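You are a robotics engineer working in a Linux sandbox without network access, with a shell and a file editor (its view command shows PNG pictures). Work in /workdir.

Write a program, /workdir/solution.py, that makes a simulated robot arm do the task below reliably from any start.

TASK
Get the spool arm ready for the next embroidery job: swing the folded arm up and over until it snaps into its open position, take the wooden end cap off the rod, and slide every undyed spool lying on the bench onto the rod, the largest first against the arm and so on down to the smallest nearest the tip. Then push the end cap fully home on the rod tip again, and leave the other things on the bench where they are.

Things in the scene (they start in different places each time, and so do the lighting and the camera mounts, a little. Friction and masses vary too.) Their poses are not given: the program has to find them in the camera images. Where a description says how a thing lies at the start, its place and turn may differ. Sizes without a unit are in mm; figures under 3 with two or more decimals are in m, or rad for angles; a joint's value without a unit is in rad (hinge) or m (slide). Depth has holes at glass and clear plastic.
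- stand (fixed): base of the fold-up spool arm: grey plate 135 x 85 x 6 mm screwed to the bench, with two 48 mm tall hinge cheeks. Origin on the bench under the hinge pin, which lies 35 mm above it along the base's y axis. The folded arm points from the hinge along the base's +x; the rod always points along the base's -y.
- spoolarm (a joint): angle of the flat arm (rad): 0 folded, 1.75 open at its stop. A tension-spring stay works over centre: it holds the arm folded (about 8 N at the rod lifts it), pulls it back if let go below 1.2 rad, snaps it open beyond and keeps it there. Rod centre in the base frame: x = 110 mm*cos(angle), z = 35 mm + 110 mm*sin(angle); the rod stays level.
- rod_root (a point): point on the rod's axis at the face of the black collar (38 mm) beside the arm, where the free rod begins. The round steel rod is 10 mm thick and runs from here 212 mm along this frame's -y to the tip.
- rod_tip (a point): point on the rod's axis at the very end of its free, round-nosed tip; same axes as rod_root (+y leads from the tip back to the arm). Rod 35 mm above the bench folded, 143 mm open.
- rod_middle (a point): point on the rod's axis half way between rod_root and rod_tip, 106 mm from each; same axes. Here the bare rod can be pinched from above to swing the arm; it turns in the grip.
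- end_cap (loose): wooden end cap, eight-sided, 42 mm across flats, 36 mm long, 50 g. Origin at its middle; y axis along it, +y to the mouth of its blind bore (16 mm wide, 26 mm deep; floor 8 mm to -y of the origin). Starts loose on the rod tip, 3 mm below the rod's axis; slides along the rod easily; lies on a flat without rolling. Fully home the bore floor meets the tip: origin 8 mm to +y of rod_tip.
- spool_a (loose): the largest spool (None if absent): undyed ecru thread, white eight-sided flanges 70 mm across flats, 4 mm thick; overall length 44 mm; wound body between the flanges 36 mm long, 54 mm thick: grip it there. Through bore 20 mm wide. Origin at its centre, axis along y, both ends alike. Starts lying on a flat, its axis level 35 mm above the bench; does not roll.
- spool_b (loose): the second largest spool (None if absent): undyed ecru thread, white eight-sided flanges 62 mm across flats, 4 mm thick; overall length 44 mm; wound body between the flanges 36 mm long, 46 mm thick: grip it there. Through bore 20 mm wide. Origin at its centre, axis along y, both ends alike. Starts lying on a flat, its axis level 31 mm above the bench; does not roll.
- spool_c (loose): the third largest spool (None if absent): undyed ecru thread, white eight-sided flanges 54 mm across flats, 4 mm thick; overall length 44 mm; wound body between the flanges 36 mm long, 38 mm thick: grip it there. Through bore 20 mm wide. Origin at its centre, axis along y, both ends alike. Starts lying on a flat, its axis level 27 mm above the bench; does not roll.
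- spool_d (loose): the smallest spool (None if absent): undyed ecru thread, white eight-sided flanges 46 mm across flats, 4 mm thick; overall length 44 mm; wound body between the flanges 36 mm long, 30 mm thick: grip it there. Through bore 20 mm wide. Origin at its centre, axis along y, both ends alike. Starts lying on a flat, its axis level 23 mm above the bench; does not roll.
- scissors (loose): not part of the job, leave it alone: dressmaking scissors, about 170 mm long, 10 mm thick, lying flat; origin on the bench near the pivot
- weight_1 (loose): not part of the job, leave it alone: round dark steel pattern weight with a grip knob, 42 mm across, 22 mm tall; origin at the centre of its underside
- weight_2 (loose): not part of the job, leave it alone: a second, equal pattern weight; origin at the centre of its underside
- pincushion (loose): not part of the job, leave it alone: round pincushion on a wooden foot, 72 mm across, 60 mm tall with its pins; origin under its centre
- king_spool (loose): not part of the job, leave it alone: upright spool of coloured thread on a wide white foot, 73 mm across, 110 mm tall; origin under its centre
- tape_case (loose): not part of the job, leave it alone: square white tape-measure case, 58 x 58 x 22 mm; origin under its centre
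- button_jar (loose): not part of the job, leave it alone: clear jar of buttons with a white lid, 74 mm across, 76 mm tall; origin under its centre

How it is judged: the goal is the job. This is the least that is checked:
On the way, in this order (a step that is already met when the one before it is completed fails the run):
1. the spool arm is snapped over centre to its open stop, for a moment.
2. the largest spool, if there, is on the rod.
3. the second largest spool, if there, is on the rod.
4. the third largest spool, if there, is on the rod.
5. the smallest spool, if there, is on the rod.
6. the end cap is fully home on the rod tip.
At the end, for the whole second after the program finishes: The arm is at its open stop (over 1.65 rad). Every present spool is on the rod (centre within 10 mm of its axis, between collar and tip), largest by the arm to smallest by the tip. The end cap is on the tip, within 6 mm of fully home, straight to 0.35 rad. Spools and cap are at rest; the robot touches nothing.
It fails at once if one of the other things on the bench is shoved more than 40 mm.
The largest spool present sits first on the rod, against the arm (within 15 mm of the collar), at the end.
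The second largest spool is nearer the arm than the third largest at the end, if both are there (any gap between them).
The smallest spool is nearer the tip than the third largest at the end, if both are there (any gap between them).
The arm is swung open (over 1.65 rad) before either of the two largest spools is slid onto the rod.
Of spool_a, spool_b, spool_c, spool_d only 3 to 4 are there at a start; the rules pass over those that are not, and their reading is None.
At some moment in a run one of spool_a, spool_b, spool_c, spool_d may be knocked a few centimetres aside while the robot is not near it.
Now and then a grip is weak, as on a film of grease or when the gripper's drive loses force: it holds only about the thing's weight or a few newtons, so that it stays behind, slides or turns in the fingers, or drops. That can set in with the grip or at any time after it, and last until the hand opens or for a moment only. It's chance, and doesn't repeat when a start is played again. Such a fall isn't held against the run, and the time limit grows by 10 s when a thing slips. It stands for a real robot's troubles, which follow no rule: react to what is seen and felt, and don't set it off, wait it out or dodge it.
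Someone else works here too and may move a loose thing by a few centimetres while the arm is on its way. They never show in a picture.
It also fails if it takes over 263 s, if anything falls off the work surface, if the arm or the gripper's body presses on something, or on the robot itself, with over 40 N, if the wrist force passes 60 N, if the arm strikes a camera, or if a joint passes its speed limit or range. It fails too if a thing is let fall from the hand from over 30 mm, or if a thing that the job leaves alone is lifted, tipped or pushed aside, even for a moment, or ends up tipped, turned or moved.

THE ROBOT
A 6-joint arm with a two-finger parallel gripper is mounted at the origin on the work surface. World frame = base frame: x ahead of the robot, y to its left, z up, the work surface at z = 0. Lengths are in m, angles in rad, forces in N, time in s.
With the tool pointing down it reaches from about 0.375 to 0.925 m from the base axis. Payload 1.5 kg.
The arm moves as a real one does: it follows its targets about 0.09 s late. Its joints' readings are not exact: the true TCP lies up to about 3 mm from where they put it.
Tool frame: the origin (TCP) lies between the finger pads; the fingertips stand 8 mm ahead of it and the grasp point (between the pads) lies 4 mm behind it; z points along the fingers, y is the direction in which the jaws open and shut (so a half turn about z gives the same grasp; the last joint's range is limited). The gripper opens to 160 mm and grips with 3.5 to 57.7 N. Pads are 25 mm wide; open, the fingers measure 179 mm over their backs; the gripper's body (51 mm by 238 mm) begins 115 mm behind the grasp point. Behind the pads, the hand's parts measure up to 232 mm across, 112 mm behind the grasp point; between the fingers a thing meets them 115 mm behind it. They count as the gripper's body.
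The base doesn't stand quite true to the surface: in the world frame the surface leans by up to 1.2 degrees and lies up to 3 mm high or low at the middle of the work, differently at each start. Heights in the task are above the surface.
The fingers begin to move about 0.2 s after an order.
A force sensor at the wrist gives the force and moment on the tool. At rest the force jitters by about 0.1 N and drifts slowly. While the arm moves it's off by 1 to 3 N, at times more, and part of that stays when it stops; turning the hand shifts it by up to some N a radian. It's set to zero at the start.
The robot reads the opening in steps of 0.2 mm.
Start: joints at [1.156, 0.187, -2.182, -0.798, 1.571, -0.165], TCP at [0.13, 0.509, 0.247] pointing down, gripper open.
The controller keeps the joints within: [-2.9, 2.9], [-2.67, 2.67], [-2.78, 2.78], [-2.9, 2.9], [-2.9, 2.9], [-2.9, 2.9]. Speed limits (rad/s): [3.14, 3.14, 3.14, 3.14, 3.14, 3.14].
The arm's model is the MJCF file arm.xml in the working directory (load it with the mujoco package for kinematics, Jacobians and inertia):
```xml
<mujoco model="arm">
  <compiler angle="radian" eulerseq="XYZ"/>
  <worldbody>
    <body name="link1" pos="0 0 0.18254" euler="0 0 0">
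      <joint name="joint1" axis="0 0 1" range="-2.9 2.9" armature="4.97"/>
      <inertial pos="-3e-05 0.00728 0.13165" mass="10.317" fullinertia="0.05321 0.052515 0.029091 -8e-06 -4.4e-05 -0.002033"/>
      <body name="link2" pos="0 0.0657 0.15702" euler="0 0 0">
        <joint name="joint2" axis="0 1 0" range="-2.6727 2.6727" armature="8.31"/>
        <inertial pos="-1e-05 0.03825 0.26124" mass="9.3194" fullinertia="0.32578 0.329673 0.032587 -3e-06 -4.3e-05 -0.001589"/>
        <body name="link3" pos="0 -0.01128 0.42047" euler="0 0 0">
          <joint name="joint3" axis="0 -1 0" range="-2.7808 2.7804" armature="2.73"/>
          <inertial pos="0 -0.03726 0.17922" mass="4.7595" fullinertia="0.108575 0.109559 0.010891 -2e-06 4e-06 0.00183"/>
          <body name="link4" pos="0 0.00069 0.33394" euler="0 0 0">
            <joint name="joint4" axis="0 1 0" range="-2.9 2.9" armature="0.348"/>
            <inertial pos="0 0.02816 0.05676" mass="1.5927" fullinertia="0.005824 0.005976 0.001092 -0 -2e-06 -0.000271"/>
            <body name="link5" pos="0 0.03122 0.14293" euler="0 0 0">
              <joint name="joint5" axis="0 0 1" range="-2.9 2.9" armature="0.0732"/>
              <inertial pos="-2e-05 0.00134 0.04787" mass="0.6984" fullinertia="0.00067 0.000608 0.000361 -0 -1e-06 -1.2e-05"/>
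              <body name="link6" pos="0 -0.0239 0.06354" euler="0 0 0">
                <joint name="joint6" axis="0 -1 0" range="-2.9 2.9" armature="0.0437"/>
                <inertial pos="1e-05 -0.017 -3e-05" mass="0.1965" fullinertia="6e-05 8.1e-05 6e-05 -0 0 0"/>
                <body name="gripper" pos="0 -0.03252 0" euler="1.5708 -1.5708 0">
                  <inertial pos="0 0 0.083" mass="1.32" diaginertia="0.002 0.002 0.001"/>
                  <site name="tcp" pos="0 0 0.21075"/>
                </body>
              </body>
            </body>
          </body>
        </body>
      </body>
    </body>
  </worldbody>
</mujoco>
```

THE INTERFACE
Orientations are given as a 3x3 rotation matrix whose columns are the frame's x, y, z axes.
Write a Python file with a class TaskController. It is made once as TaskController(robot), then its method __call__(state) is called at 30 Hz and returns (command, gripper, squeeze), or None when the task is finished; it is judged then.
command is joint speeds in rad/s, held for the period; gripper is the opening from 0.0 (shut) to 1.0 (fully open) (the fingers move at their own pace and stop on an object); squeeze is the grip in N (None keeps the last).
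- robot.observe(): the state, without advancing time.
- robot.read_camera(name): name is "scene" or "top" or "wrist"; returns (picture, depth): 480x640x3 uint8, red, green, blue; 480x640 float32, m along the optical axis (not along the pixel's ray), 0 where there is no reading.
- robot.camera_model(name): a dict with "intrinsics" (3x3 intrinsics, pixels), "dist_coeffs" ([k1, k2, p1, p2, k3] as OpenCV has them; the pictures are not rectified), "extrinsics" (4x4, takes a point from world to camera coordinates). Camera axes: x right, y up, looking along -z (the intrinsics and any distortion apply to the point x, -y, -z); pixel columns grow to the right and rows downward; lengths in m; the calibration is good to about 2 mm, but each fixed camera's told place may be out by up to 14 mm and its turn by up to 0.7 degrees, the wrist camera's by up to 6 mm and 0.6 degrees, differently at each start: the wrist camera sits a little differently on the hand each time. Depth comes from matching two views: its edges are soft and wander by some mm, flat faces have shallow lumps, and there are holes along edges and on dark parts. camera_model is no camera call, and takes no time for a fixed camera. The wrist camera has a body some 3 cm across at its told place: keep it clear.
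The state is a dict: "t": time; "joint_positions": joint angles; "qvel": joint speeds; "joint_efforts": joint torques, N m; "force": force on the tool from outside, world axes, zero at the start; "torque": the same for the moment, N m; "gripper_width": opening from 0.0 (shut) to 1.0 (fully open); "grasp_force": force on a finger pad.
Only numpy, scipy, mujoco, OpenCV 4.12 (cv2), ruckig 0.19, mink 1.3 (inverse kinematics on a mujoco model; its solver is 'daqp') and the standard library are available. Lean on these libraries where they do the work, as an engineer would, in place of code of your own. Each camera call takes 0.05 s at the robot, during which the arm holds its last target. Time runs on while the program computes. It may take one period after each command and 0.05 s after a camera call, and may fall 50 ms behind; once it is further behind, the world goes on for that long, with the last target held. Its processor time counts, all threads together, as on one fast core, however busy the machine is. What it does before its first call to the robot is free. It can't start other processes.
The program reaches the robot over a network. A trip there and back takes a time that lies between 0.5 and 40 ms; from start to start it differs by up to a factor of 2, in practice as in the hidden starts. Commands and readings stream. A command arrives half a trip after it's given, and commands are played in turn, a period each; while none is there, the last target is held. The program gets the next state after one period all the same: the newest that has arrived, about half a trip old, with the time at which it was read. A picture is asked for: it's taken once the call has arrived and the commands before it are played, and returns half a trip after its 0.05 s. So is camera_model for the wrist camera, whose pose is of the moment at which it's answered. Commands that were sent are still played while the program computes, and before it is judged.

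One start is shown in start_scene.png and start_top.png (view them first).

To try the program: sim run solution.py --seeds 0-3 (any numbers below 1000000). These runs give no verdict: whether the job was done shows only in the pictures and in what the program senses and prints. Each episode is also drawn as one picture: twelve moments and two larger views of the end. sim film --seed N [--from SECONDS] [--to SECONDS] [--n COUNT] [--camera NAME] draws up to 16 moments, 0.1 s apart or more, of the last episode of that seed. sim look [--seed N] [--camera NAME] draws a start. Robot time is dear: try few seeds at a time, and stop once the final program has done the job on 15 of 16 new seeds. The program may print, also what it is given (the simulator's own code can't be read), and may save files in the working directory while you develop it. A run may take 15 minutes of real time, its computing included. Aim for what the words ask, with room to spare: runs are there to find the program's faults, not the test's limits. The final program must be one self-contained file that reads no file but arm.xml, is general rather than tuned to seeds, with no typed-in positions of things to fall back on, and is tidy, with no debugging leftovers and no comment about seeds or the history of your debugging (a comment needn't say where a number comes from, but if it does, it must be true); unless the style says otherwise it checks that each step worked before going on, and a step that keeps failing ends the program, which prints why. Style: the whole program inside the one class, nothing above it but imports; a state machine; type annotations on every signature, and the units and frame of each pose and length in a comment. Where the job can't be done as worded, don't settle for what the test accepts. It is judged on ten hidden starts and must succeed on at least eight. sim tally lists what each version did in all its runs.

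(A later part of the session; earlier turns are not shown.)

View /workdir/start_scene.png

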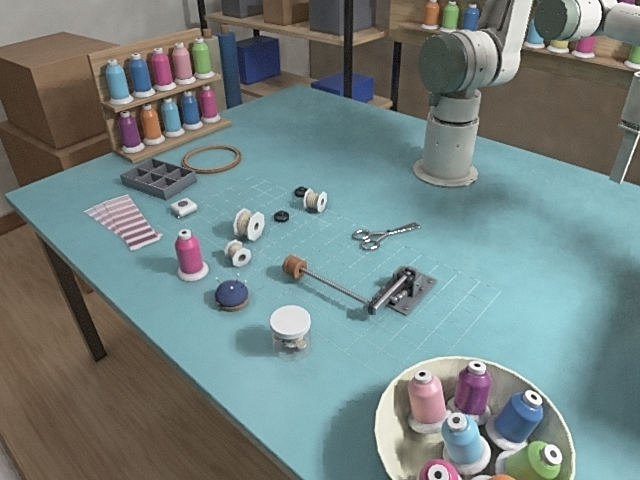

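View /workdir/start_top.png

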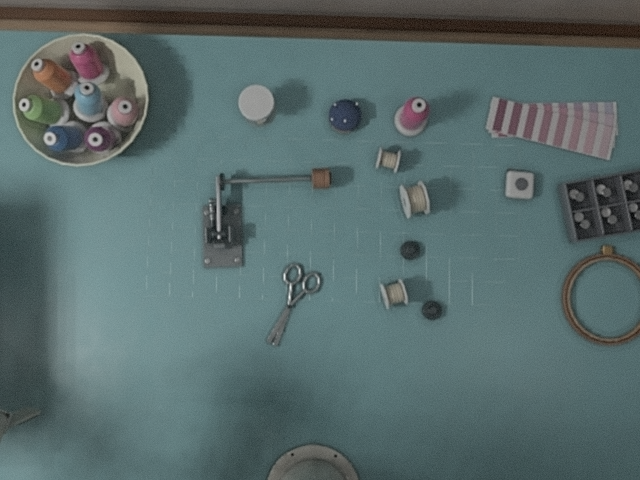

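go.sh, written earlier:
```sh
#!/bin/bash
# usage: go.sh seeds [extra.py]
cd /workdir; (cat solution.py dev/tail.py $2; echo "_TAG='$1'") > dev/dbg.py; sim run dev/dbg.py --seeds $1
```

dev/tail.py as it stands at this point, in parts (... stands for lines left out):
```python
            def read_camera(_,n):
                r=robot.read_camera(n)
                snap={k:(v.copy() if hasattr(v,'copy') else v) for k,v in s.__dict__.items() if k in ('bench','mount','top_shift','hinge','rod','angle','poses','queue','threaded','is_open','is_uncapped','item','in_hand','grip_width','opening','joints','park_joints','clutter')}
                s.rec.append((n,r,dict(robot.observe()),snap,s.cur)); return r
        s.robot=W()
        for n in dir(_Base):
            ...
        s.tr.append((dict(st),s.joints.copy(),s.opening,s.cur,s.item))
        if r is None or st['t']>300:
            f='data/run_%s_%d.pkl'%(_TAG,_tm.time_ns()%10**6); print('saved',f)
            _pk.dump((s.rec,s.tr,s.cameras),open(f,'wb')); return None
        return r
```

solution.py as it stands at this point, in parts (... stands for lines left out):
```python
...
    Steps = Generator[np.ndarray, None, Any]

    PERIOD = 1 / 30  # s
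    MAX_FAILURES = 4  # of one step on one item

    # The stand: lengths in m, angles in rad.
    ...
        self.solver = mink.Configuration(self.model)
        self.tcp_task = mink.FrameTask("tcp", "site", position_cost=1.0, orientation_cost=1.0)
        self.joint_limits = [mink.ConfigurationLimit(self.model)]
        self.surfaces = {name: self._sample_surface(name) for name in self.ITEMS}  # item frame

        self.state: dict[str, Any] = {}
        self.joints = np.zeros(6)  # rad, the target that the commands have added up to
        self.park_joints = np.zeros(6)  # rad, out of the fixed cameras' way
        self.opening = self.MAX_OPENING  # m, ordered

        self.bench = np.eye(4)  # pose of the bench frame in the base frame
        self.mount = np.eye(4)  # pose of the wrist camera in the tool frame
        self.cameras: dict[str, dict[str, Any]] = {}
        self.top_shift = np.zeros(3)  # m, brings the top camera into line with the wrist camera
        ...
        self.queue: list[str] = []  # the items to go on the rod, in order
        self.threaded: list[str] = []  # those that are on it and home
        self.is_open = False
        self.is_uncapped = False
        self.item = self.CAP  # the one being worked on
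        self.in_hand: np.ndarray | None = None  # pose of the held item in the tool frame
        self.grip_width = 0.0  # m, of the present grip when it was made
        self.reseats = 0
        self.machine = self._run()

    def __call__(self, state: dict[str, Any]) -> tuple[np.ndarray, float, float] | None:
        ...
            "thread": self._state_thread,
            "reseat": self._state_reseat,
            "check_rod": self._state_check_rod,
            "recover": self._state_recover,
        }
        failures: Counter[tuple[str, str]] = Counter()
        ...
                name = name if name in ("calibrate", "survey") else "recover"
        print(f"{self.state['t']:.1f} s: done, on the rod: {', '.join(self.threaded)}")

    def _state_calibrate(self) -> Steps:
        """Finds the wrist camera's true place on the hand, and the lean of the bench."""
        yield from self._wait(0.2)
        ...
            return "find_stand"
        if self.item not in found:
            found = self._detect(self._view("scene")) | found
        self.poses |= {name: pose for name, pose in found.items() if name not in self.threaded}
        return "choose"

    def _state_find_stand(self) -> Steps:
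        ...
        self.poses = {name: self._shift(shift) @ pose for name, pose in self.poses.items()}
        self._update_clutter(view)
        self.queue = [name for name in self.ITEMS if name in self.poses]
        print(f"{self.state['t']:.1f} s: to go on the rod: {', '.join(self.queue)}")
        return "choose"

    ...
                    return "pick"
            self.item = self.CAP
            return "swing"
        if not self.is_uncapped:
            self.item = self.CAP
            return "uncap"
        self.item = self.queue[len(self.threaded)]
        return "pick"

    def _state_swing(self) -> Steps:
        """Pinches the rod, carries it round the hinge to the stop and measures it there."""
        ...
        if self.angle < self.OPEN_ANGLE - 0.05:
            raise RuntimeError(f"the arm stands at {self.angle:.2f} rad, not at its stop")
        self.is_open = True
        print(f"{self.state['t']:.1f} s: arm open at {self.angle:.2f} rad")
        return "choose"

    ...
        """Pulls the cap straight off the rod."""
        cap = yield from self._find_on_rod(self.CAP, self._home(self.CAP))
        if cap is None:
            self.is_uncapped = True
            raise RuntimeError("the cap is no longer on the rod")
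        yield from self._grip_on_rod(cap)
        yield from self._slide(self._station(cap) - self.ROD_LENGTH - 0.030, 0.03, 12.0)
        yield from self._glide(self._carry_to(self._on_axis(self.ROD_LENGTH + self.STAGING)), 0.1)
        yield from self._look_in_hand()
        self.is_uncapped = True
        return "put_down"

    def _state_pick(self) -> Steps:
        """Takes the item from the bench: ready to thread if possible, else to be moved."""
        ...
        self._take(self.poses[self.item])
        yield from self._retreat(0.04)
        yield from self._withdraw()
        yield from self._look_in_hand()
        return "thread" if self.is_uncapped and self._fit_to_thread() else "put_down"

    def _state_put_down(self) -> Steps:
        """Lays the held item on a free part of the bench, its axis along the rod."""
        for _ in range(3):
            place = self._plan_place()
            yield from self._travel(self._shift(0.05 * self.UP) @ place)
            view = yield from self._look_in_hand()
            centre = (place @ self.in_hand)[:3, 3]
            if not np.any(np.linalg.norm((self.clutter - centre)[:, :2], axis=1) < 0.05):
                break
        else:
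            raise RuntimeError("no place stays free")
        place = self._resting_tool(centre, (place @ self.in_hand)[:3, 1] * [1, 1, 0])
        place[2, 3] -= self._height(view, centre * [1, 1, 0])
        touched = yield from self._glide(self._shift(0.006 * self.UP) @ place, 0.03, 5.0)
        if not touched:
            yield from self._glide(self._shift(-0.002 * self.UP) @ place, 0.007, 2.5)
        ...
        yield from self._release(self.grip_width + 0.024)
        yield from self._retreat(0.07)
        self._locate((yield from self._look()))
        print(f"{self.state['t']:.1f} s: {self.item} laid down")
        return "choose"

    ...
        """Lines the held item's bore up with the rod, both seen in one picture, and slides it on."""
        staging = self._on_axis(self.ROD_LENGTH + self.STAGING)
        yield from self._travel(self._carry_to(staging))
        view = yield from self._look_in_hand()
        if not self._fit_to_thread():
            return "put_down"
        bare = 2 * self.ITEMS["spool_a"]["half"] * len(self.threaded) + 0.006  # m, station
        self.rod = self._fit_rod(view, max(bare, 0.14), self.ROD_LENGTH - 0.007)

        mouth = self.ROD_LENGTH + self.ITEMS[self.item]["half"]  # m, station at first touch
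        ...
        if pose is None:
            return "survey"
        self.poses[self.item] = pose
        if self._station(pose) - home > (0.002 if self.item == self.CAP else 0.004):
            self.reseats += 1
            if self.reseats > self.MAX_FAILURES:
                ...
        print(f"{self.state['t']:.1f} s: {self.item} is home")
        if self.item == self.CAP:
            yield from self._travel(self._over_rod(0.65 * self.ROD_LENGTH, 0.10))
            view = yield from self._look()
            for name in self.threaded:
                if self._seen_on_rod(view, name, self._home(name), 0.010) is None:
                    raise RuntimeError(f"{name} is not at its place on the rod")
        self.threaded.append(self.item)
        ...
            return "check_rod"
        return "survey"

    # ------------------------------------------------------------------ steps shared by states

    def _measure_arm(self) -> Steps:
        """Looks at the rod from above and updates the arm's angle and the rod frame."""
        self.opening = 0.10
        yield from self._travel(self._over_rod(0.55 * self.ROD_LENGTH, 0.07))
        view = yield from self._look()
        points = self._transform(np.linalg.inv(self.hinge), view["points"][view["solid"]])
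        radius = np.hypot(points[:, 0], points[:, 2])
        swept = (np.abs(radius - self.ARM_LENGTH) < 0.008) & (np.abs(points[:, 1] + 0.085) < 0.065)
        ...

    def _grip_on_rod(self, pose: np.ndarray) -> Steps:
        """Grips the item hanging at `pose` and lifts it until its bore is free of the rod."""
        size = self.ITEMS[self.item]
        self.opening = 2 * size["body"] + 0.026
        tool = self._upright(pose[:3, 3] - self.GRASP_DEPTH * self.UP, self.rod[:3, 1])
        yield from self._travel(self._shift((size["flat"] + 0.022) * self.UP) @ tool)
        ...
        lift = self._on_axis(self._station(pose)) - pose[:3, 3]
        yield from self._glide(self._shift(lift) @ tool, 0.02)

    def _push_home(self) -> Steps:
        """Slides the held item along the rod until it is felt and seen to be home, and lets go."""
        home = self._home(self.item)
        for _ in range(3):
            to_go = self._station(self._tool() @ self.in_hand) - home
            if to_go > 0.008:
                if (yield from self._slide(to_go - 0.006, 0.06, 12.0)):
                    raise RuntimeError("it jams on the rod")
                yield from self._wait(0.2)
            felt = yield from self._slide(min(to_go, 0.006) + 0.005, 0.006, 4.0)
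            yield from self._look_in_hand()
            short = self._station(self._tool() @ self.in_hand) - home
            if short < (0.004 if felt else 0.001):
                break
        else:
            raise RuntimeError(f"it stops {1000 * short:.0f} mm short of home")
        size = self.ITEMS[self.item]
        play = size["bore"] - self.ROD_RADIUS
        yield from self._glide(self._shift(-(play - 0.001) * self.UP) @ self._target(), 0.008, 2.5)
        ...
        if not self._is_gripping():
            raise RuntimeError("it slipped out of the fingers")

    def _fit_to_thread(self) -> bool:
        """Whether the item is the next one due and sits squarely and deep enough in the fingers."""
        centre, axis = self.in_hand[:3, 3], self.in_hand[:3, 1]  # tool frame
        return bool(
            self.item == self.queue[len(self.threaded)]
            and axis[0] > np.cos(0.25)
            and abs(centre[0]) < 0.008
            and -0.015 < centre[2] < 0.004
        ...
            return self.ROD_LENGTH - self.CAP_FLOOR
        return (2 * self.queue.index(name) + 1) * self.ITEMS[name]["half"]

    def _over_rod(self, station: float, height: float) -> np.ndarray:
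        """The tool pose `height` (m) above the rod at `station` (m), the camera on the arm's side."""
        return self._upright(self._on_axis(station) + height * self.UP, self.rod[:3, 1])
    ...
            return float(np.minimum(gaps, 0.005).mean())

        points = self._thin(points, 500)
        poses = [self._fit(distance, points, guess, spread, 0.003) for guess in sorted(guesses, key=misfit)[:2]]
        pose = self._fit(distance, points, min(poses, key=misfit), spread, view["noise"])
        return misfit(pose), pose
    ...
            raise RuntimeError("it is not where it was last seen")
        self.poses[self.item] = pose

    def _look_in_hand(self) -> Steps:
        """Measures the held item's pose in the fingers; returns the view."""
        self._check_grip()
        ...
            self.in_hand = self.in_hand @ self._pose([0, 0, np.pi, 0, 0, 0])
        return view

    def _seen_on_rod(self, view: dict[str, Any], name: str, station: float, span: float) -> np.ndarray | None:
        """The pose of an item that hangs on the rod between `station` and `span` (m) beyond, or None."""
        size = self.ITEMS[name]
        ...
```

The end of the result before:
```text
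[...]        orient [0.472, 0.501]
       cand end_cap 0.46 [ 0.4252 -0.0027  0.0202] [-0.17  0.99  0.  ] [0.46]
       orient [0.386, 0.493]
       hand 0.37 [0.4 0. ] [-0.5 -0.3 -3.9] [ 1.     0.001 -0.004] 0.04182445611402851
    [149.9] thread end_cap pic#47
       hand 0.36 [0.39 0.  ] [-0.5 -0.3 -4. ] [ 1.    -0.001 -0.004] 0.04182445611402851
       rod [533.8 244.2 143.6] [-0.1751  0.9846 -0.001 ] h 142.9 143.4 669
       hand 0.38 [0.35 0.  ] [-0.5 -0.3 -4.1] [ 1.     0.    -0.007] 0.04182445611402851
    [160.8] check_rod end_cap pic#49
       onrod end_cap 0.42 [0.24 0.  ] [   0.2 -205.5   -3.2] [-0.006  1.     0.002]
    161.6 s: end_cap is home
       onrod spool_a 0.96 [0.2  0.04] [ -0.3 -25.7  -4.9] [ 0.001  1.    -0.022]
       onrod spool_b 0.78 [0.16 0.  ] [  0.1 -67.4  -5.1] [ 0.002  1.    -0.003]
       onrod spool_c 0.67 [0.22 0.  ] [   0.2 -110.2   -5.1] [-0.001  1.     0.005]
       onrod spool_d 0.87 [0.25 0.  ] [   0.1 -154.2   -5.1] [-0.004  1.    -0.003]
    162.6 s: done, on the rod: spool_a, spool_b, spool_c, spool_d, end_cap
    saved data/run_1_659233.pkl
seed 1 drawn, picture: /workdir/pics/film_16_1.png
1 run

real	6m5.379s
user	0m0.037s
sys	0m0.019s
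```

View /workdir/pics/film_16_1.png

```bash
cd /workdir; ls -la data/run*; rm data/run*; sim film --seed 1 --from 42 --to 57 --n 16 --camera wrist
```

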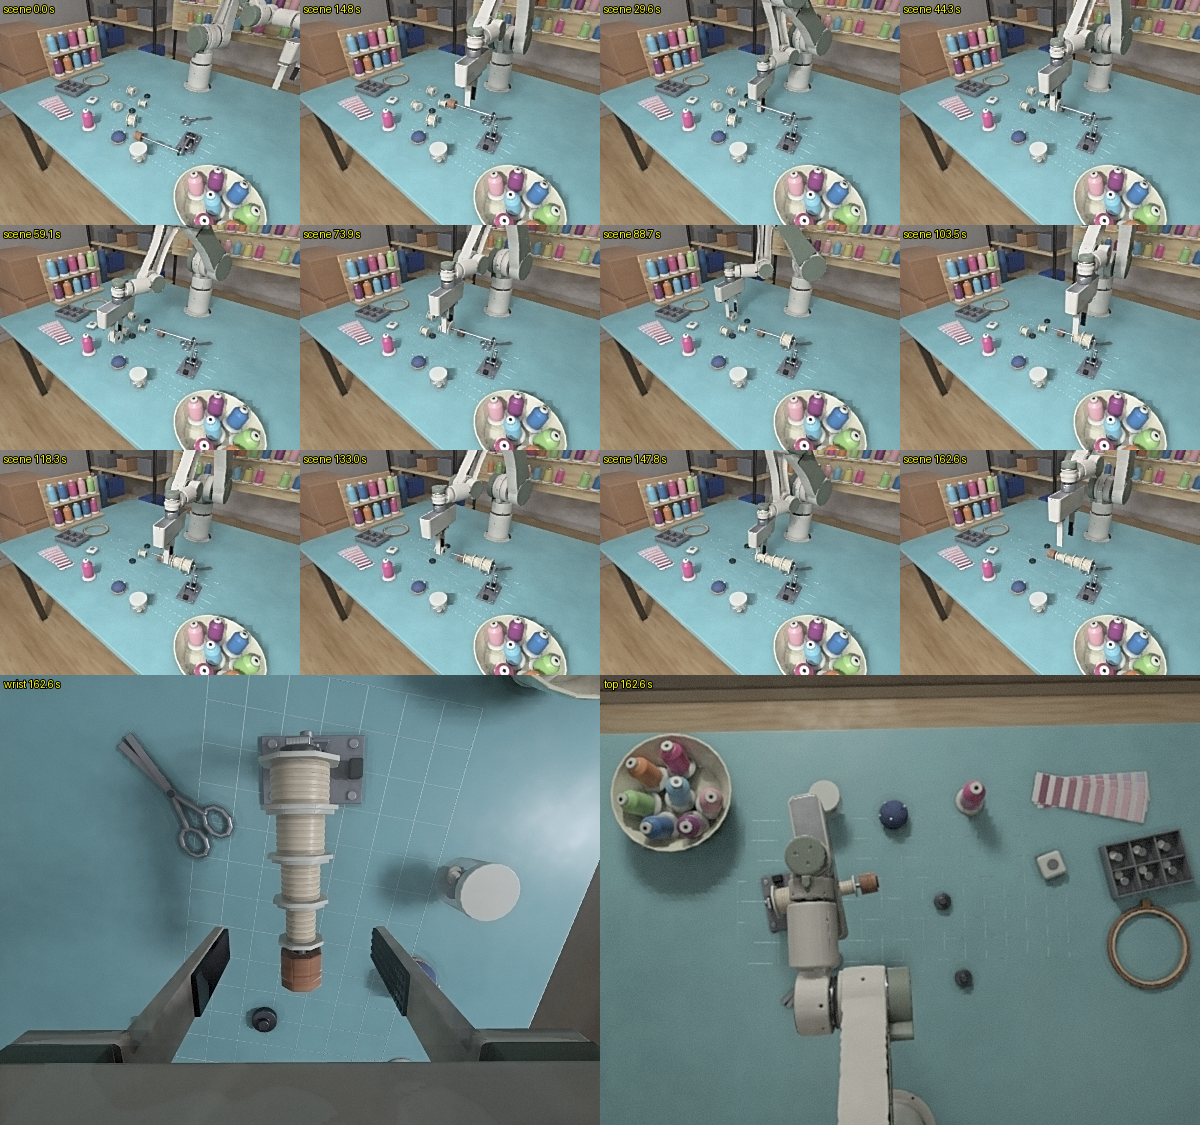

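```text
-rw-r--r-- 1 agent agent 67108864 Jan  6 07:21 data/run_1_659233.pkl
picture: /workdir/pics/part_0_1.png
```

View /workdir/pics/part_0_1.png

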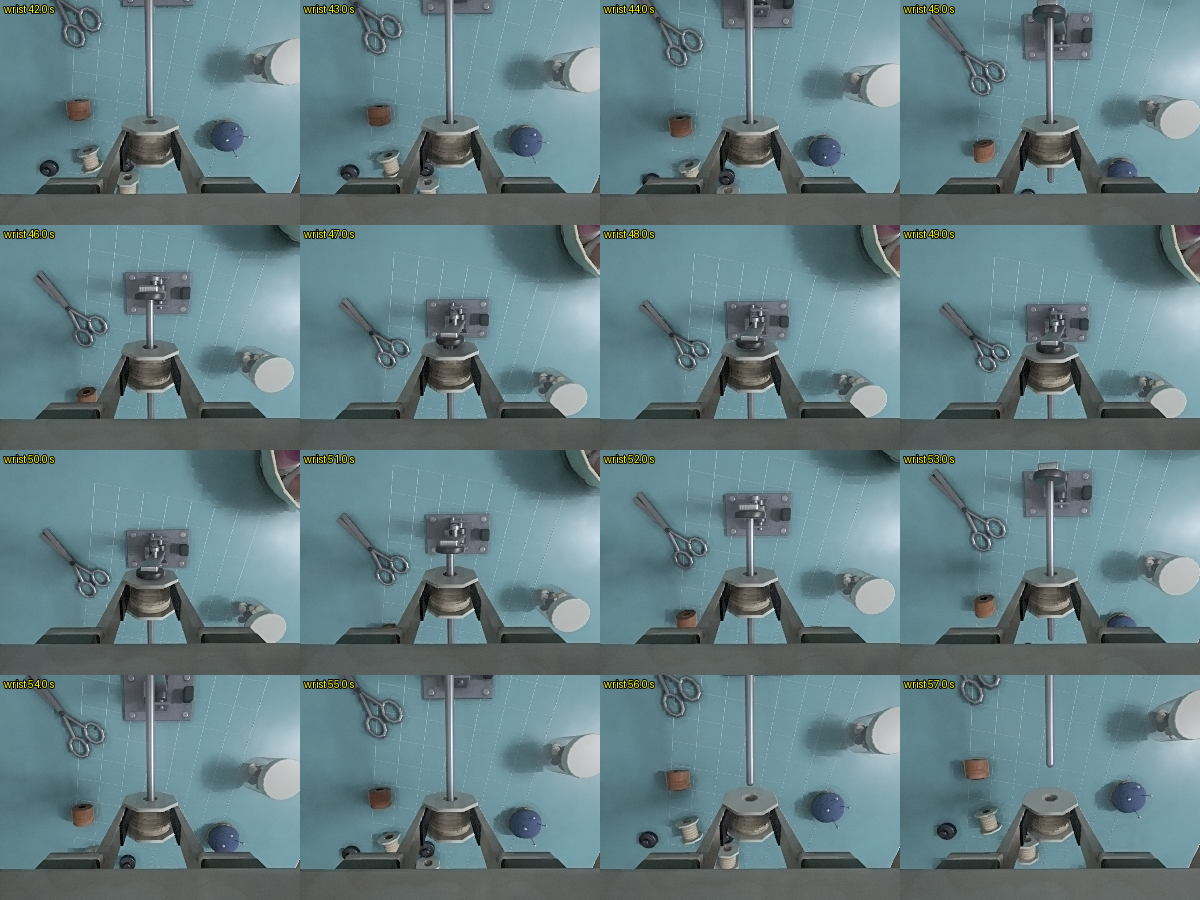

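```bash
cd /workdir; python - <<'E'
s=open('solution.py').read()
def rep(a,b,n=1):
    global s
    assert s.count(a)>=1,a
    s=s.replace(a,b)
def between(a,b,new):
    global s
    i=s.index(a); j=s.index(b,i); s=s[:i]+new+s[j:]
rep("    MAX_FAILURES = 4  # of one step on one item","    MAX_TRIES = 6  # of one step on one item")
rep("        self.reseats = 0\n","")
between('            "recover": self._state_recover,','    def _state_calibrate','''            "inspect": self._state_inspect,
            "recover": self._state_recover,
        }
        tries: Counter[tuple[str, str]] = Counter()
        name, trouble = "calibrate", "it has to be done over and over"
        while name != "done":
            tries[name, self.item] += name != "choose"
            if tries[name, self.item] > self.MAX_TRIES * (2 if name == "recover" else 1):
                self._report(f"giving up on step {name} for {self.item}: {trouble}")
                return
            try:
                name = yield from states[name]()
            except RuntimeError as error:
                trouble = str(error)
                self._report(f"step {name} for {self.item} failed: {trouble}")
                name = name if name == "calibrate" else "recover"
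        self._report(f"done; on the rod: {', '.join(self.threaded)}")

    def _report(self, message: str) -> None:
        print(f"{self.state['t']:.1f} s: {message}")

''')
rep('''print(f"{self.state['t']:.1f} s: to go on the rod: {', '.join(self.queue)}")''','''self._report(f"to go on the rod: {', '.join(self.queue)}")''')
rep('''print(f"{self.state['t']:.1f} s: arm open at {self.angle:.2f} rad")''','''self._report(f"arm open at {self.angle:.2f} rad")''')
rep('''print(f"{self.state['t']:.1f} s: {self.item} laid down")''','''self._report(f"{self.item} laid down")''')
rep('''        self.poses |= {name: pose for name, pose in found.items() if name not in self.threaded}
''','''        self.poses |= found
        self.is_uncapped |= self.is_open and self.CAP in found
''')
rep('''        self.item = self.queue[len(self.threaded)]
        return "pick"
''','''        if self.threaded == self.queue:
            return "inspect"
        self.item = self.queue[len(self.threaded)]
        return "pick"
''')
rep('''            self.is_uncapped = True
            raise RuntimeError("the cap is no longer on the rod")''','''            raise RuntimeError("the cap is not on the rod")''')
rep('''        yield from self._look_in_hand()
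        self.is_uncapped = True
        return "put_down"
''','''        return (yield from self._next_for_held())
''')
rep('''        yield from self._look_in_hand()
        return "thread" if self.is_uncapped and self._fit_to_thread() else "put_down"

    def _state_put_down''','''        return (yield from self._next_for_held())

    def _state_put_down''')
rep('''        for _ in range(3):
            place = self._plan_place()
            yield from self._travel(self._shift(0.05 * self.UP) @ place)
            view = yield from self._look_in_hand()
''','''        self.is_uncapped |= self.item == self.CAP
        for _ in range(3):
            place = self._plan_place()
            yield from self._travel(self._shift(0.05 * self.UP) @ place)
            view = yield from self._look()
            slow_zone = 0.006 if self._fit_in_hand(view) else 0.025  # m
''')
rep("self._shift(0.006 * self.UP) @ place, 0.03","self._shift(slow_zone * self.UP) @ place, 0.03")
rep('''        view = yield from self._look_in_hand()
        if not self._fit_to_thread():
''','''        view = yield from self._look()
        if not (self._fit_in_hand(view) and self._is_ready_to_thread()):
''')
between('        if self._station(pose) - home > (0.002','    # ------------------------------------------------------------------ steps shared','''        if self._station(pose) - home > 0.003:
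            return "reseat"
        self.threaded.append(self.item)
        self._report(f"{self.item} is home")
        return "choose"

    def _state_inspect(self) -> Steps:
        """Checks from above that everything hangs at its place on the open rod."""
        yield from self._travel(self._over_rod(0.75 * self.ROD_LENGTH, 0.10))
        view = yield from self._look()
        for name in self.queue:
            if self._seen_on_rod(view, name, self._home(name), 0.002) is None:
                raise RuntimeError(f"{name} is not at its place on the rod")
        return "done"

    def _state_recover(self) -> Steps:
        """Gets the hand out of trouble without letting anything fall, then looks afresh."""
        yield from self._wait(0.4)
        at_rod = self.is_open and self._off_axis(self._tool()) < 0.025
        if self.in_hand is not None and self._is_gripping():
            self._fit_in_hand((yield from self._look()))
            station = self._station(self._tool() @ self.in_hand)
            if not at_rod or station > self.ROD_LENGTH - 0.003:  # the rod would not hold it
                if at_rod:
                    yield from self._slide(min(station - self.ROD_LENGTH - self.STAGING, 0.0), 0.04, 15.0)
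                return (yield from self._next_for_held())
        yield from self._release(max(self.opening, self._width() + 0.024))
        yield from self._retreat(min(self.CRUISE_HEIGHT - self._target()[2, 3], 0.07))
        yield from self._withdraw()
        return "check_rod" if at_rod and self.is_uncapped else "survey"

''')
between('    def _push_home','        size = self.ITEMS[self.item]\n        play','''    def _push_home(self) -> Steps:
        """Slides the held item along the rod until it meets its stop, and lets go of it there."""
        to_go = self._station(self._tool() @ self.in_hand) - self._home(self.item)
        if to_go > 0.008:
            if (yield from self._slide(to_go - 0.005, 0.06, 12.0)):
                raise RuntimeError("it jams on the rod")
            yield from self._wait(0.2)
        felt = yield from self._slide(min(to_go, 0.008) + 0.006, 0.006, 4.0)
        if getattr(self, "verbose", 0): print("   felt", felt, round(1000*(self._station(self._tool() @ self.in_hand) - self._home(self.item)),1))
        if self.item == self.CAP:  # it goes on only a little way, and may have slid in the fingers
            is_seen = self._fit_in_hand((yield from self._look()))
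            if not is_seen or self._station(self._tool() @ self.in_hand) > self.ROD_LENGTH - 0.003:
                raise RuntimeError("it is not far enough on to be let go")
''')
rep('''    def _fit_to_thread(self) -> bool:''','''    def _next_for_held(self) -> Steps:
        """Looks at the item just taken; returns the state that suits the way it is held."""
        is_seen = self._fit_in_hand((yield from self._look()))
        return "thread" if is_seen and self._is_ready_to_thread() else "put_down"

    def _is_ready_to_thread(self) -> bool:''')
rep('''            self.item == self.queue[len(self.threaded)]
''','''            self.is_uncapped
            and self.item == self.queue[len(self.threaded)]
''')
between('    def _look_in_hand','    def _seen_on_rod','''    def _fit_in_hand(self, view: dict[str, Any]) -> bool:
        """Updates the held item's pose in the fingers from `view`; False if it cannot be made out."""
        self._check_grip()
        name, tool = self.item, view["tool"]
        points = self._points_near(view, (tool @ self.in_hand)[:3, 3], self.ITEMS[name]["flat"] + 0.035)
        x, y, z = self._transform(np.linalg.inv(self.rod), points).T
        on_rod = (np.hypot(x, z) < 0.007) & (y > -self.ROD_LENGTH - 0.003)
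        on_stack = (np.hypot(x, z) < 0.05) & (y > -self._bare_from() - 0.001)
        points = points[~on_rod & ~on_stack]
        if len(points) < 200:
            return False
        slipped = [  # it may have slid along the pads, and turned about the jaws or its own axis
            self._shift([dx, 0, dz]) @ self._pose([0, turn, 0, *self.in_hand[:3, 3]])
            @ self._shift(-self.in_hand[:3, 3]) @ self.in_hand @ self._pose([0, roll, 0, 0, 0, 0])
            for dx in np.linspace(-0.018, 0.018, 7) for dz in np.linspace(-0.005, 0.020, 6)
            for turn in np.linspace(-1.5, 1.5, 13) for roll in (0.0, np.pi / 8)
        ]
        for guesses, tolerance in (([self.in_hand], 0.0006), (slipped, 0.0012)):
            guesses = [tool @ guess for guess in guesses]
            misfit, pose = self._fit_item(view, name, points, guesses, [0.1, 0.2, 0.1, 0.005, 0.005, 0.005])
            shown = self._is_shown(view, name, pose)
            if getattr(self, "verbose", 0): print("   hand", round(misfit*1000,2), np.round(self.dbg,2), ((np.linalg.inv(view["tool"]) @ pose)[:3,3]*1000).round(1), (np.linalg.inv(view["tool"]) @ pose)[:3,1].round(3), round(self._width(),4))
            if misfit < tolerance and shown:
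                break
        else:
            return False
        if name == self.CAP and self._off_axis(pose) > 0.02:
            pose = self._orient_cap(view, pose)
        self.in_hand = np.linalg.inv(tool) @ pose
        if name != self.CAP and self.in_hand[0, 1] < 0:  # both ends are alike
            self.in_hand = self.in_hand @ self._pose([0, 0, np.pi, 0, 0, 0])
        return True

''')
# build the wide search only when it is needed
i=s.index("        slipped = [  # it may"); j=s.index("        for guesses, tolerance in")
s=s[:i]+s[j:]
rep('''        for guesses, tolerance in (([self.in_hand], 0.0006), (slipped, 0.0012)):
            guesses = [tool @ guess for guess in guesses]
''','''        middle = self._shift(self.in_hand[:3, 3])
        for slips, tolerance in (([np.eye(4)], 0.0006), (self.slips, 0.0012)):
            moved = tool @ middle @ np.array(slips) @ np.linalg.inv(middle) @ self.in_hand
            guesses = [*moved, *(moved @ self._pose([0, np.pi / 8, 0, 0, 0, 0]))]
''')
rep('''  # item frame

''','''  # item frame
        self.slips = [  # poses, tool axes: how an item may turn and slide between the pads
            self._pose([0, turn, 0, x, 0, z])
            for turn in np.linspace(-1.5, 1.5, 13)
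            for x in np.linspace(-0.018, 0.018, 7)
            for z in np.linspace(-0.005, 0.020, 6)
        ]

''')
rep('''        bare = 2 * self.ITEMS["spool_a"]["half"] * len(self.threaded) + 0.006  # m, station
        self.rod = self._fit_rod(view, max(bare, 0.14),''','''        self.rod = self._fit_rod(view, max(self._bare_from() + 0.006, 0.14),''')
rep('''    def _over_rod(self''','''    def _bare_from(self) -> float:
        """The station (m) at which the threaded spools end."""
        return sum(2 * self.ITEMS[name]["half"] for name in self.threaded)

    def _over_rod(self''')
rep("sorted(guesses, key=misfit)[:2]","sorted(guesses, key=misfit)[:3]")
open('solution.py','w').write(s)

t=open('dev/tail.py').read()
t=t.replace("s.rec.append((n,r,","s.rec.append((n,(r[0],(r[1]*10000).astype('u2')),")
t=t.replace("_pk.dump((s.rec,s.tr,s.cameras),open(f,'wb')); return None","""_pk.dump((s.tr,s.cameras),open(f,'wb'))
            for i in range(0,len(s.rec),20): _pk.dump(s.rec[i:i+20],open(f+'.%d'%(i//20),'wb'))
            return None""")
open('dev/tail.py','w').write(t)
E
df -h /workdir | tail -1; time dev/go.sh 4-6 > log1.txt; grep -v -e cand -e orient -e collar -e '] choose' log1.txt
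```

```text
/dev/vda        252G  2.0G   80G   3% /
seed 4: ran (123.02 s, 3.51 s of it while the program computed)
  peaks (forces smoothed over 0.04 s; joint_speed as a share of its limit): {'wrist_N': 11.34, 'joint_speed': 0.41}
  printed:
    [0.0] calibrate end_cap pic#0
       fingers [0.11 0.34 0.32] [-1.3  0.4 -5.9] 0.6144778490736582
    [0.4] survey end_cap pic#2
    [0.8] find_stand end_cap pic#3
       rod [575.9 320.2  35. ] [ 0.1695  0.9855 -0.0011] h 35.0 35.2 1566
    4.8 s: to go on the rod: spool_a, spool_b, spool_c, end_cap
    [4.9] swing end_cap pic#5
       rod [575.8 320.   35.2] [0.1659 0.9861 0.0004] h 35.0 35.0 1733
       rod [447.8 342.2 143. ] [ 0.1685  0.9857 -0.0001] h 143.4 143.4 1635
    16.5 s: arm open at 1.75 rad
    [16.5] uncap end_cap pic#7
       onrod end_cap 0.42 [0.26 0.  ] [  -0.4 -205.2   -2.8] [-0.01   1.     0.013]
       hand 0.38 [0.41 0.  ] [ 2.  -0.3 -4.8] [ 1.    -0.002 -0.004] 0.042
    [24.0] put_down end_cap pic#9
       hand 0.37 [0.42 0.  ] [ 1.9 -0.2 -4.8] [ 1.    -0.002 -0.001] 0.042
    30.5 s: end_cap laid down
    [30.6] pick spool_a pic#11
       hand 0.38 [0.35 0.  ] [-0.2 -0.2 -4. ] [-1.    -0.     0.002] 0.0539
    [37.8] thread spool_a pic#14
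       hand 0.39 [0.38 0.  ] [-0.2 -0.3 -4.1] [1.    0.    0.002] 0.0539
       rod [447.8 342.  143.5] [ 0.1685  0.9857 -0.0001] h 143.3 143.6 2024
       felt True -0.5
    [49.8] check_rod spool_a pic#15
       onrod spool_a 0.46 [0.28 0.  ] [ -0.2 -21.6  -5.7] [-0.004  1.    -0.003]
    50.7 s: spool_a is home
    [50.7] pick spool_b pic#16
       hand 0.37 [0.35 0.  ] [-0.1 -0.3 -4.3] [-1.  0. -0.] 0.0459
    [58.0] thread spool_b pic#19
       hand 0.36 [0.34 0.  ] [-0.1 -0.2 -4.3] [ 1.    -0.     0.001] 0.0459
       rod [447.6 342.1 143.4] [ 0.1685  0.9857 -0.0001] h 143.3 143.6 2013
       felt True -0.5
    [69.5] check_rod spool_b pic#20
       onrod spool_b 0.45 [0.18 0.  ] [ -0.1 -65.6  -5.2] [-0.008  1.    -0.   ]
    70.3 s: spool_b is home
    [70.4] pick spool_c pic#21
    78.1 s: step pick for spool_c failed: it slipped out of the fingers
    [78.1] recover spool_c pic#24
    [79.9] survey spool_c pic#24
    [83.2] pick spool_c pic#25
       hand 0.37 [0.34 0.  ] [-0.3 -0.2 -4. ] [ 1.     0.001 -0.002] 0.038
    [91.7] thread spool_c pic#28
       hand 0.39 [0.34 0.  ] [-0.4 -0.3 -4. ] [1.    0.004 0.004] 0.038
       rod [448.  342.  143.5] [ 0.1685  0.9857 -0.0001] h 143.3 143.6 1982
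       felt True -0.3
    [102.9] check_rod spool_c pic#29
       onrod spool_c 0.44 [0.21 0.  ] [  -0.1 -109.5   -5.1] [-0.005  1.    -0.005]
    103.8 s: spool_c is home
    [103.8] pick end_cap pic#30
       hand 0.39 [0.4 0. ] [-0.2 -0.2 -4. ] [ 1.     0.002 -0.001] 0.0418
    [110.7] thread end_cap pic#33
       hand 0.38 [0.39 0.  ] [-0.2 -0.2 -4.1] [ 1.     0.005 -0.004] 0.0418
       rod [448.  342.  143.7] [ 0.1685  0.9857 -0.0001] h 143.3 143.7 2010
       felt True -0.7
       hand 0.35 [0.38 0.  ] [-0.2 -0.3 -4. ] [ 1.    -0.    -0.006] 0.0418
    [119.7] check_rod end_cap pic#35
       onrod end_cap 0.43 [0.25 0.  ] [  -0.2 -205.1   -3.1] [-0.005  1.     0.007]
    120.5 s: end_cap is home
    [120.5] inspect end_cap pic#36
       onrod spool_a 0.59 [0.21 0.  ] [ -0.6 -20.9  -4.7] [0.002 1.    0.002]
       onrod spool_b 0.59 [0.19 0.  ] [ -0.7 -65.5  -4.8] [ 0.     1.    -0.006]
       onrod spool_c 0.48 [0.2 0. ] [  -0.3 -109.4   -4.8] [ 0.001  1.    -0.002]
       onrod end_cap 0.47 [0.25 0.  ] [  -0.4 -205.2   -3. ] [-0.015  1.     0.004]
    121.5 s: done; on the rod: spool_a, spool_b, spool_c, end_cap
    saved data/run_4-6_117986.pkl
seed 5: ran (167.58 s, 4.45 s of it while the program computed)
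  peaks (forces smoothed over 0.04 s; joint_speed as a share of its limit): {'wrist_N': 11.2, 'joint_speed': 0.57}; upsets: ['spool_d knocked at 54.2 s']
  printed:
    [0.0] calibrate end_cap pic#0
       fingers [ 0.25  0.26 -0.24] [-4.1 -1.2 -3.5] 0.6353467914322783
    [0.4] survey end_cap pic#2
    [0.8] find_stand end_cap pic#3
       rod [640.6 183.8  34.8] [ 0.0883  0.9961 -0.0006] h 34.9 35.0 1568
    4.7 s: to go on the rod: spool_a, spool_b, spool_c, spool_d, end_cap
    [4.9] pick spool_c pic#5
       hand 0.36 [0.35 0.  ] [ 0.1 -0.4 -3.7] [-1.     0.001  0.003] 0.038
    [12.0] put_down spool_c pic#8
       hand 0.37 [0.33 0.  ] [-0.  -0.4 -3.8] [ 1.    -0.001  0.   ] 0.038
    19.9 s: spool_c laid down
    [20.1] swing end_cap pic#10
       rod [640.3 183.2  34.7] [ 0.0846  0.9964 -0.0005] h 34.9 35.0 1816
       rod [510.7 194.8 142.8] [ 0.0836  0.9965 -0.0004] h 143.2 143.2 1678
    32.6 s: arm open at 1.76 rad
    [32.6] uncap end_cap pic#12
       onrod end_cap 0.42 [0.28 0.  ] [  -0.9 -204.9   -2.8] [0.004 1.    0.014]
       hand 0.37 [0.43 0.  ] [ 1.2 -0.2 -3.8] [ 1.    -0.002 -0.005] 0.044
    [40.1] put_down end_cap pic#14
       hand 0.38 [0.44 0.  ] [ 1.2 -0.2 -3.8] [ 1.     0.006 -0.006] 0.044
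    46.6 s: end_cap laid down
    [46.7] pick spool_a pic#16
       hand 0.37 [0.39 0.  ] [-0.2 -0.4 -3.9] [ 1.    -0.001  0.004] 0.0539
    [53.6] thread spool_a pic#19
       hand 0.37 [0.38 0.  ] [-0.2 -0.2 -3.9] [ 1.    -0.002  0.002] 0.0539
       rod [510.4 195.  143.4] [ 0.0836  0.9965 -0.0004] h 143.0 143.3 2049
       felt True -0.6
    [65.6] check_rod spool_a pic#20
       onrod spool_a 0.46 [0.28 0.  ] [  0.4 -21.2  -6.1] [0.003 1.    0.004]
    66.4 s: spool_a is home
    [66.4] pick spool_b pic#21
       hand 0.37 [0.34 0.  ] [-0.3 -0.2 -3.9] [ 1.     0.001 -0.001] 0.0459
    [73.9] thread spool_b pic#24
       hand 0.4 [0.34 0.  ] [-0.3 -0.1 -3.9] [ 1.    -0.     0.004] 0.0459
       rod [510.6 195.  143.6] [ 0.0836  0.9965 -0.0004] h 143.2 143.3 2065
       felt True -0.5
    [84.9] check_rod spool_b pic#25
       onrod spool_b 0.44 [0.18 0.  ] [ -0.  -65.3  -5.8] [ 0.008  1.    -0.002]
    85.8 s: spool_b is home
    [85.8] pick spool_c pic#26
       hand 0.38 [0.35 0.  ] [-0.3 -0.3 -4.1] [-1.     0.    -0.002] 0.038
    [93.1] thread spool_c pic#29
       hand 0.39 [0.34 0.  ] [-0.3 -0.2 -4.2] [ 1.    -0.001 -0.   ] 0.038
       rod [510.5 195.  143.4] [ 0.0836  0.9965 -0.0004] h 143.0 143.3 2091
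       felt True -0.5
    [103.4] check_rod spool_c pic#30
       onrod spool_c 0.44 [0.2 0. ] [   0.1 -109.1   -5.4] [0.009 1.    0.004]
    104.3 s: spool_c is home
    [104.3] pick spool_d pic#31
       hand 1.51 [0.37 0.  ] [-0.4 -0.3 -3.8] [-1.    -0.006 -0.   ] 0.0299
       hand 1.51 [0.37 0.  ] [-0.4 -0.3 -3.8] [-1.    -0.006 -0.   ] 0.0299
    [114.7] put_down spool_d pic#35
       hand 0.42 [0.37 0.  ] [-0.4 -0.1 -3.9] [-1.     0.    -0.005] 0.0299
    123.5 s: step put_down for spool_d failed: it is not where it was last seen
    [123.5] recover spool_d pic#37
    [125.4] survey spool_d pic#37
    [127.8] pick spool_d pic#38
       hand 0.42 [0.37 0.  ] [-0.1 -0.2 -4. ] [-1.    -0.005 -0.005] 0.0299
    [136.0] thread spool_d pic#41
       hand 0.4 [0.34 0.  ] [-0.2 -0.3 -4.2] [1.    0.002 0.004] 0.0299
       rod [510.4 195.  143.5] [ 0.0836  0.9965 -0.0004] h 143.2 143.4 2043
       felt True -0.2
    [147.7] check_rod spool_d pic#42
       onrod spool_d 0.46 [0.23 0.  ] [  -0.3 -152.9   -5.2] [0.008 1.    0.007]
    148.6 s: spool_d is home
    [148.6] pick end_cap pic#43
       hand 0.35 [0.39 0.  ] [-0.2 -0.2 -4.3] [ 1.    -0.003 -0.005] 0.0418
    [155.3] thread end_cap pic#46
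       hand 0.36 [0.4 0. ] [-0.3 -0.2 -4.3] [ 1.    -0.001  0.001] 0.0418
       rod [510.4 195.  143.4] [ 0.0836  0.9965 -0.0004] h 143.0 143.3 661
       felt True -0.6
       hand 0.37 [0.37 0.  ] [-0.2 -0.3 -4.4] [1.    0.007 0.002] 0.0418
    [164.2] check_rod end_cap pic#48
       onrod end_cap 0.47 [0.23 0.  ] [   0.1 -205.1   -3. ] [-0.008  1.     0.01 ]
    165.1 s: end_cap is home
    [165.1] inspect end_cap pic#49
       onrod spool_a 0.58 [0.22 0.  ] [ -0.2 -21.   -4.9] [0.    1.    0.006]
       onrod spool_b 0.56 [0.18 0.  ] [ -0.1 -65.7  -4.9] [0.013 1.    0.002]
       onrod spool_c 0.51 [0.21 0.  ] [  -0.1 -109.6   -5. ] [-0.001  1.     0.005]
       onrod spool_d 0.48 [0.24 0.  ] [  -0.2 -153.2   -4.9] [-0.013  1.     0.006]
       onrod end_cap 0.45 [0.25 0.  ] [  -0.1 -201.1   -3.2] [-0.014  1.    -0.003]
    166.0 s: done; on the rod: spool_a, spool_b, spool_c, spool_d, end_cap
    saved data/run_4-6_447335.pkl
seed 6: ran (128.21 s, 4.03 s of it while the program computed)
  peaks (forces smoothed over 0.04 s; joint_speed as a share of its limit): {'wrist_N': 17.73, 'joint_speed': 0.43}; upsets: ['spool_a knocked at 19.1 s']
  printed:
    [0.0] calibrate end_cap pic#0
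       fingers [0.11 0.38 0.13] [-0.1 -1.5  3.6] 0.8406910665534035
    [0.5] survey end_cap pic#2
    [0.8] find_stand end_cap pic#3
       rod [587.7 185.7  34.8] [0.0488 0.9988 0.0003] h 34.9 34.8 1661
    4.8 s: to go on the rod: spool_a, spool_c, spool_d, end_cap
    [5.2] pick spool_d pic#5
       hand 0.38 [0.33 0.  ] [ 0.2 -0.4 -3.7] [1.    0.003 0.003] 0.0299
    [12.6] put_down spool_d pic#8
       hand 0.4 [0.34 0.  ] [ 0.2 -0.4 -3.7] [ 1.    -0.002  0.009] 0.0299
    20.4 s: spool_d laid down
    [20.6] swing end_cap pic#10
       rod [587.8 184.7  34.6] [ 0.0489  0.9988 -0.0003] h 34.8 34.8 1989
       rod [458.3 191.  142.6] [ 0.0548  0.9985 -0.001 ] h 142.7 142.9 1708
    32.7 s: arm open at 1.75 rad
    [32.7] uncap end_cap pic#12
       onrod end_cap 0.42 [0.3 0. ] [  -0.4 -204.    -3.1] [-0.002  1.     0.009]
       hand 0.35 [0.42 0.  ] [ 0.9 -0.3 -3.8] [ 1.    -0.002 -0.002] 0.044
    [40.3] put_down end_cap pic#14
       hand 0.35 [0.41 0.  ] [ 0.9 -0.4 -3.7] [ 1.    -0.001 -0.009] 0.044
    49.0 s: end_cap laid down
    [49.1] pick spool_a pic#16
       hand 0.37 [0.4 0. ] [-0.2 -0.3 -3.7] [ 1.    -0.006  0.   ] 0.0539
    [56.5] thread spool_a pic#19
       hand 0.34 [0.4 0. ] [-0.3 -0.2 -3.8] [ 1.    -0.002 -0.   ] 0.0539
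       rod [458.6 191.4 142.7] [ 0.0548  0.9985 -0.001 ] h 142.5 142.9 2250
       felt True -1.1
    [68.4] check_rod spool_a pic#20
       onrod spool_a 0.44 [0.29 0.  ] [ -0.5 -20.9  -5.6] [-0.006  1.     0.004]
    69.2 s: spool_a is home
    [69.3] pick spool_c pic#21
       hand 0.38 [0.35 0.  ] [-0.1 -0.3 -3.9] [-1.  0. -0.] 0.038
    [76.6] thread spool_c pic#24
       hand 0.39 [0.34 0.  ] [-0.1 -0.4 -4. ] [ 1.    -0.001 -0.001] 0.038
       rod [458.5 191.4 142.6] [ 0.0548  0.9985 -0.001 ] h 142.6 142.9 2203
       felt True -1.0
    [87.9] check_rod spool_c pic#25
       onrod spool_c 0.44 [0.2 0. ] [ -0.3 -64.6  -5.3] [-0.01  1.    0.01]
    88.7 s: spool_c is home
    [88.8] pick spool_d pic#26
       hand 0.4 [0.37 0.  ] [-0.1 -0.4 -4.1] [-1.     0.008 -0.008] 0.0299
    [95.6] thread spool_d pic#29
       hand 0.4 [0.33 0.  ] [-0.  -0.5 -4.2] [ 1.    -0.001  0.003] 0.0299
       rod [458.5 191.4 142.7] [ 0.0548  0.9985 -0.001 ] h 142.5 142.9 2202
       felt True -1.0
    [106.2] check_rod spool_d pic#30
       onrod spool_d 0.43 [0.24 0.  ] [   0.  -108.6   -5. ] [-0.003  1.     0.008]
    107.0 s: spool_d is home
    [107.0] pick end_cap pic#31
       hand 0.35 [0.39 0.  ] [-0.1 -0.4 -4.2] [ 1.    -0.004 -0.005] 0.0418
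    [113.8] thread end_cap pic#34
       hand 0.37 [0.38 0.  ] [-0.1 -0.4 -4.1] [ 1.    0.   -0.01] 0.0418
       rod [458.5 191.4 142.6] [ 0.0548  0.9985 -0.001 ] h 142.5 142.9 2195
       felt True -1.1
       hand 0.36 [0.37 0.  ] [-0.  -0.4 -4.2] [ 1.     0.001 -0.009] 0.0418
    [124.8] check_rod end_cap pic#36
       onrod end_cap 0.45 [0.24 0.  ] [   0.3 -205.1   -2.9] [-0.002  1.     0.015]
    125.7 s: end_cap is home
    [125.7] inspect end_cap pic#37
       onrod spool_a 0.57 [0.22 0.  ] [ -0.9 -21.4  -4.4] [ 0.     1.    -0.006]
       onrod spool_c 0.55 [0.22 0.  ] [ -0.8 -65.3  -4.5] [0.002 1.    0.002]
       onrod spool_d 0.5 [0.24 0.  ] [  -0.3 -109.4   -4.4] [0.001 1.    0.002]
       onrod end_cap 0.44 [0.25 0.  ] [   0.  -205.3   -2.7] [-0.002  1.     0.009]
    126.6 s: done; on the rod: spool_a, spool_c, spool_d, end_cap
    saved data/run_4-6_669099.pkl
seed 4 drawn, picture: /workdir/pics/film_19_4.png
seed 5 drawn, picture: /workdir/pics/film_19_5.png
seed 6 drawn, picture: /workdir/pics/film_19_6.png
3 run

real	7m5.531s
user	0m0.057s
sys	0m0.021s
```

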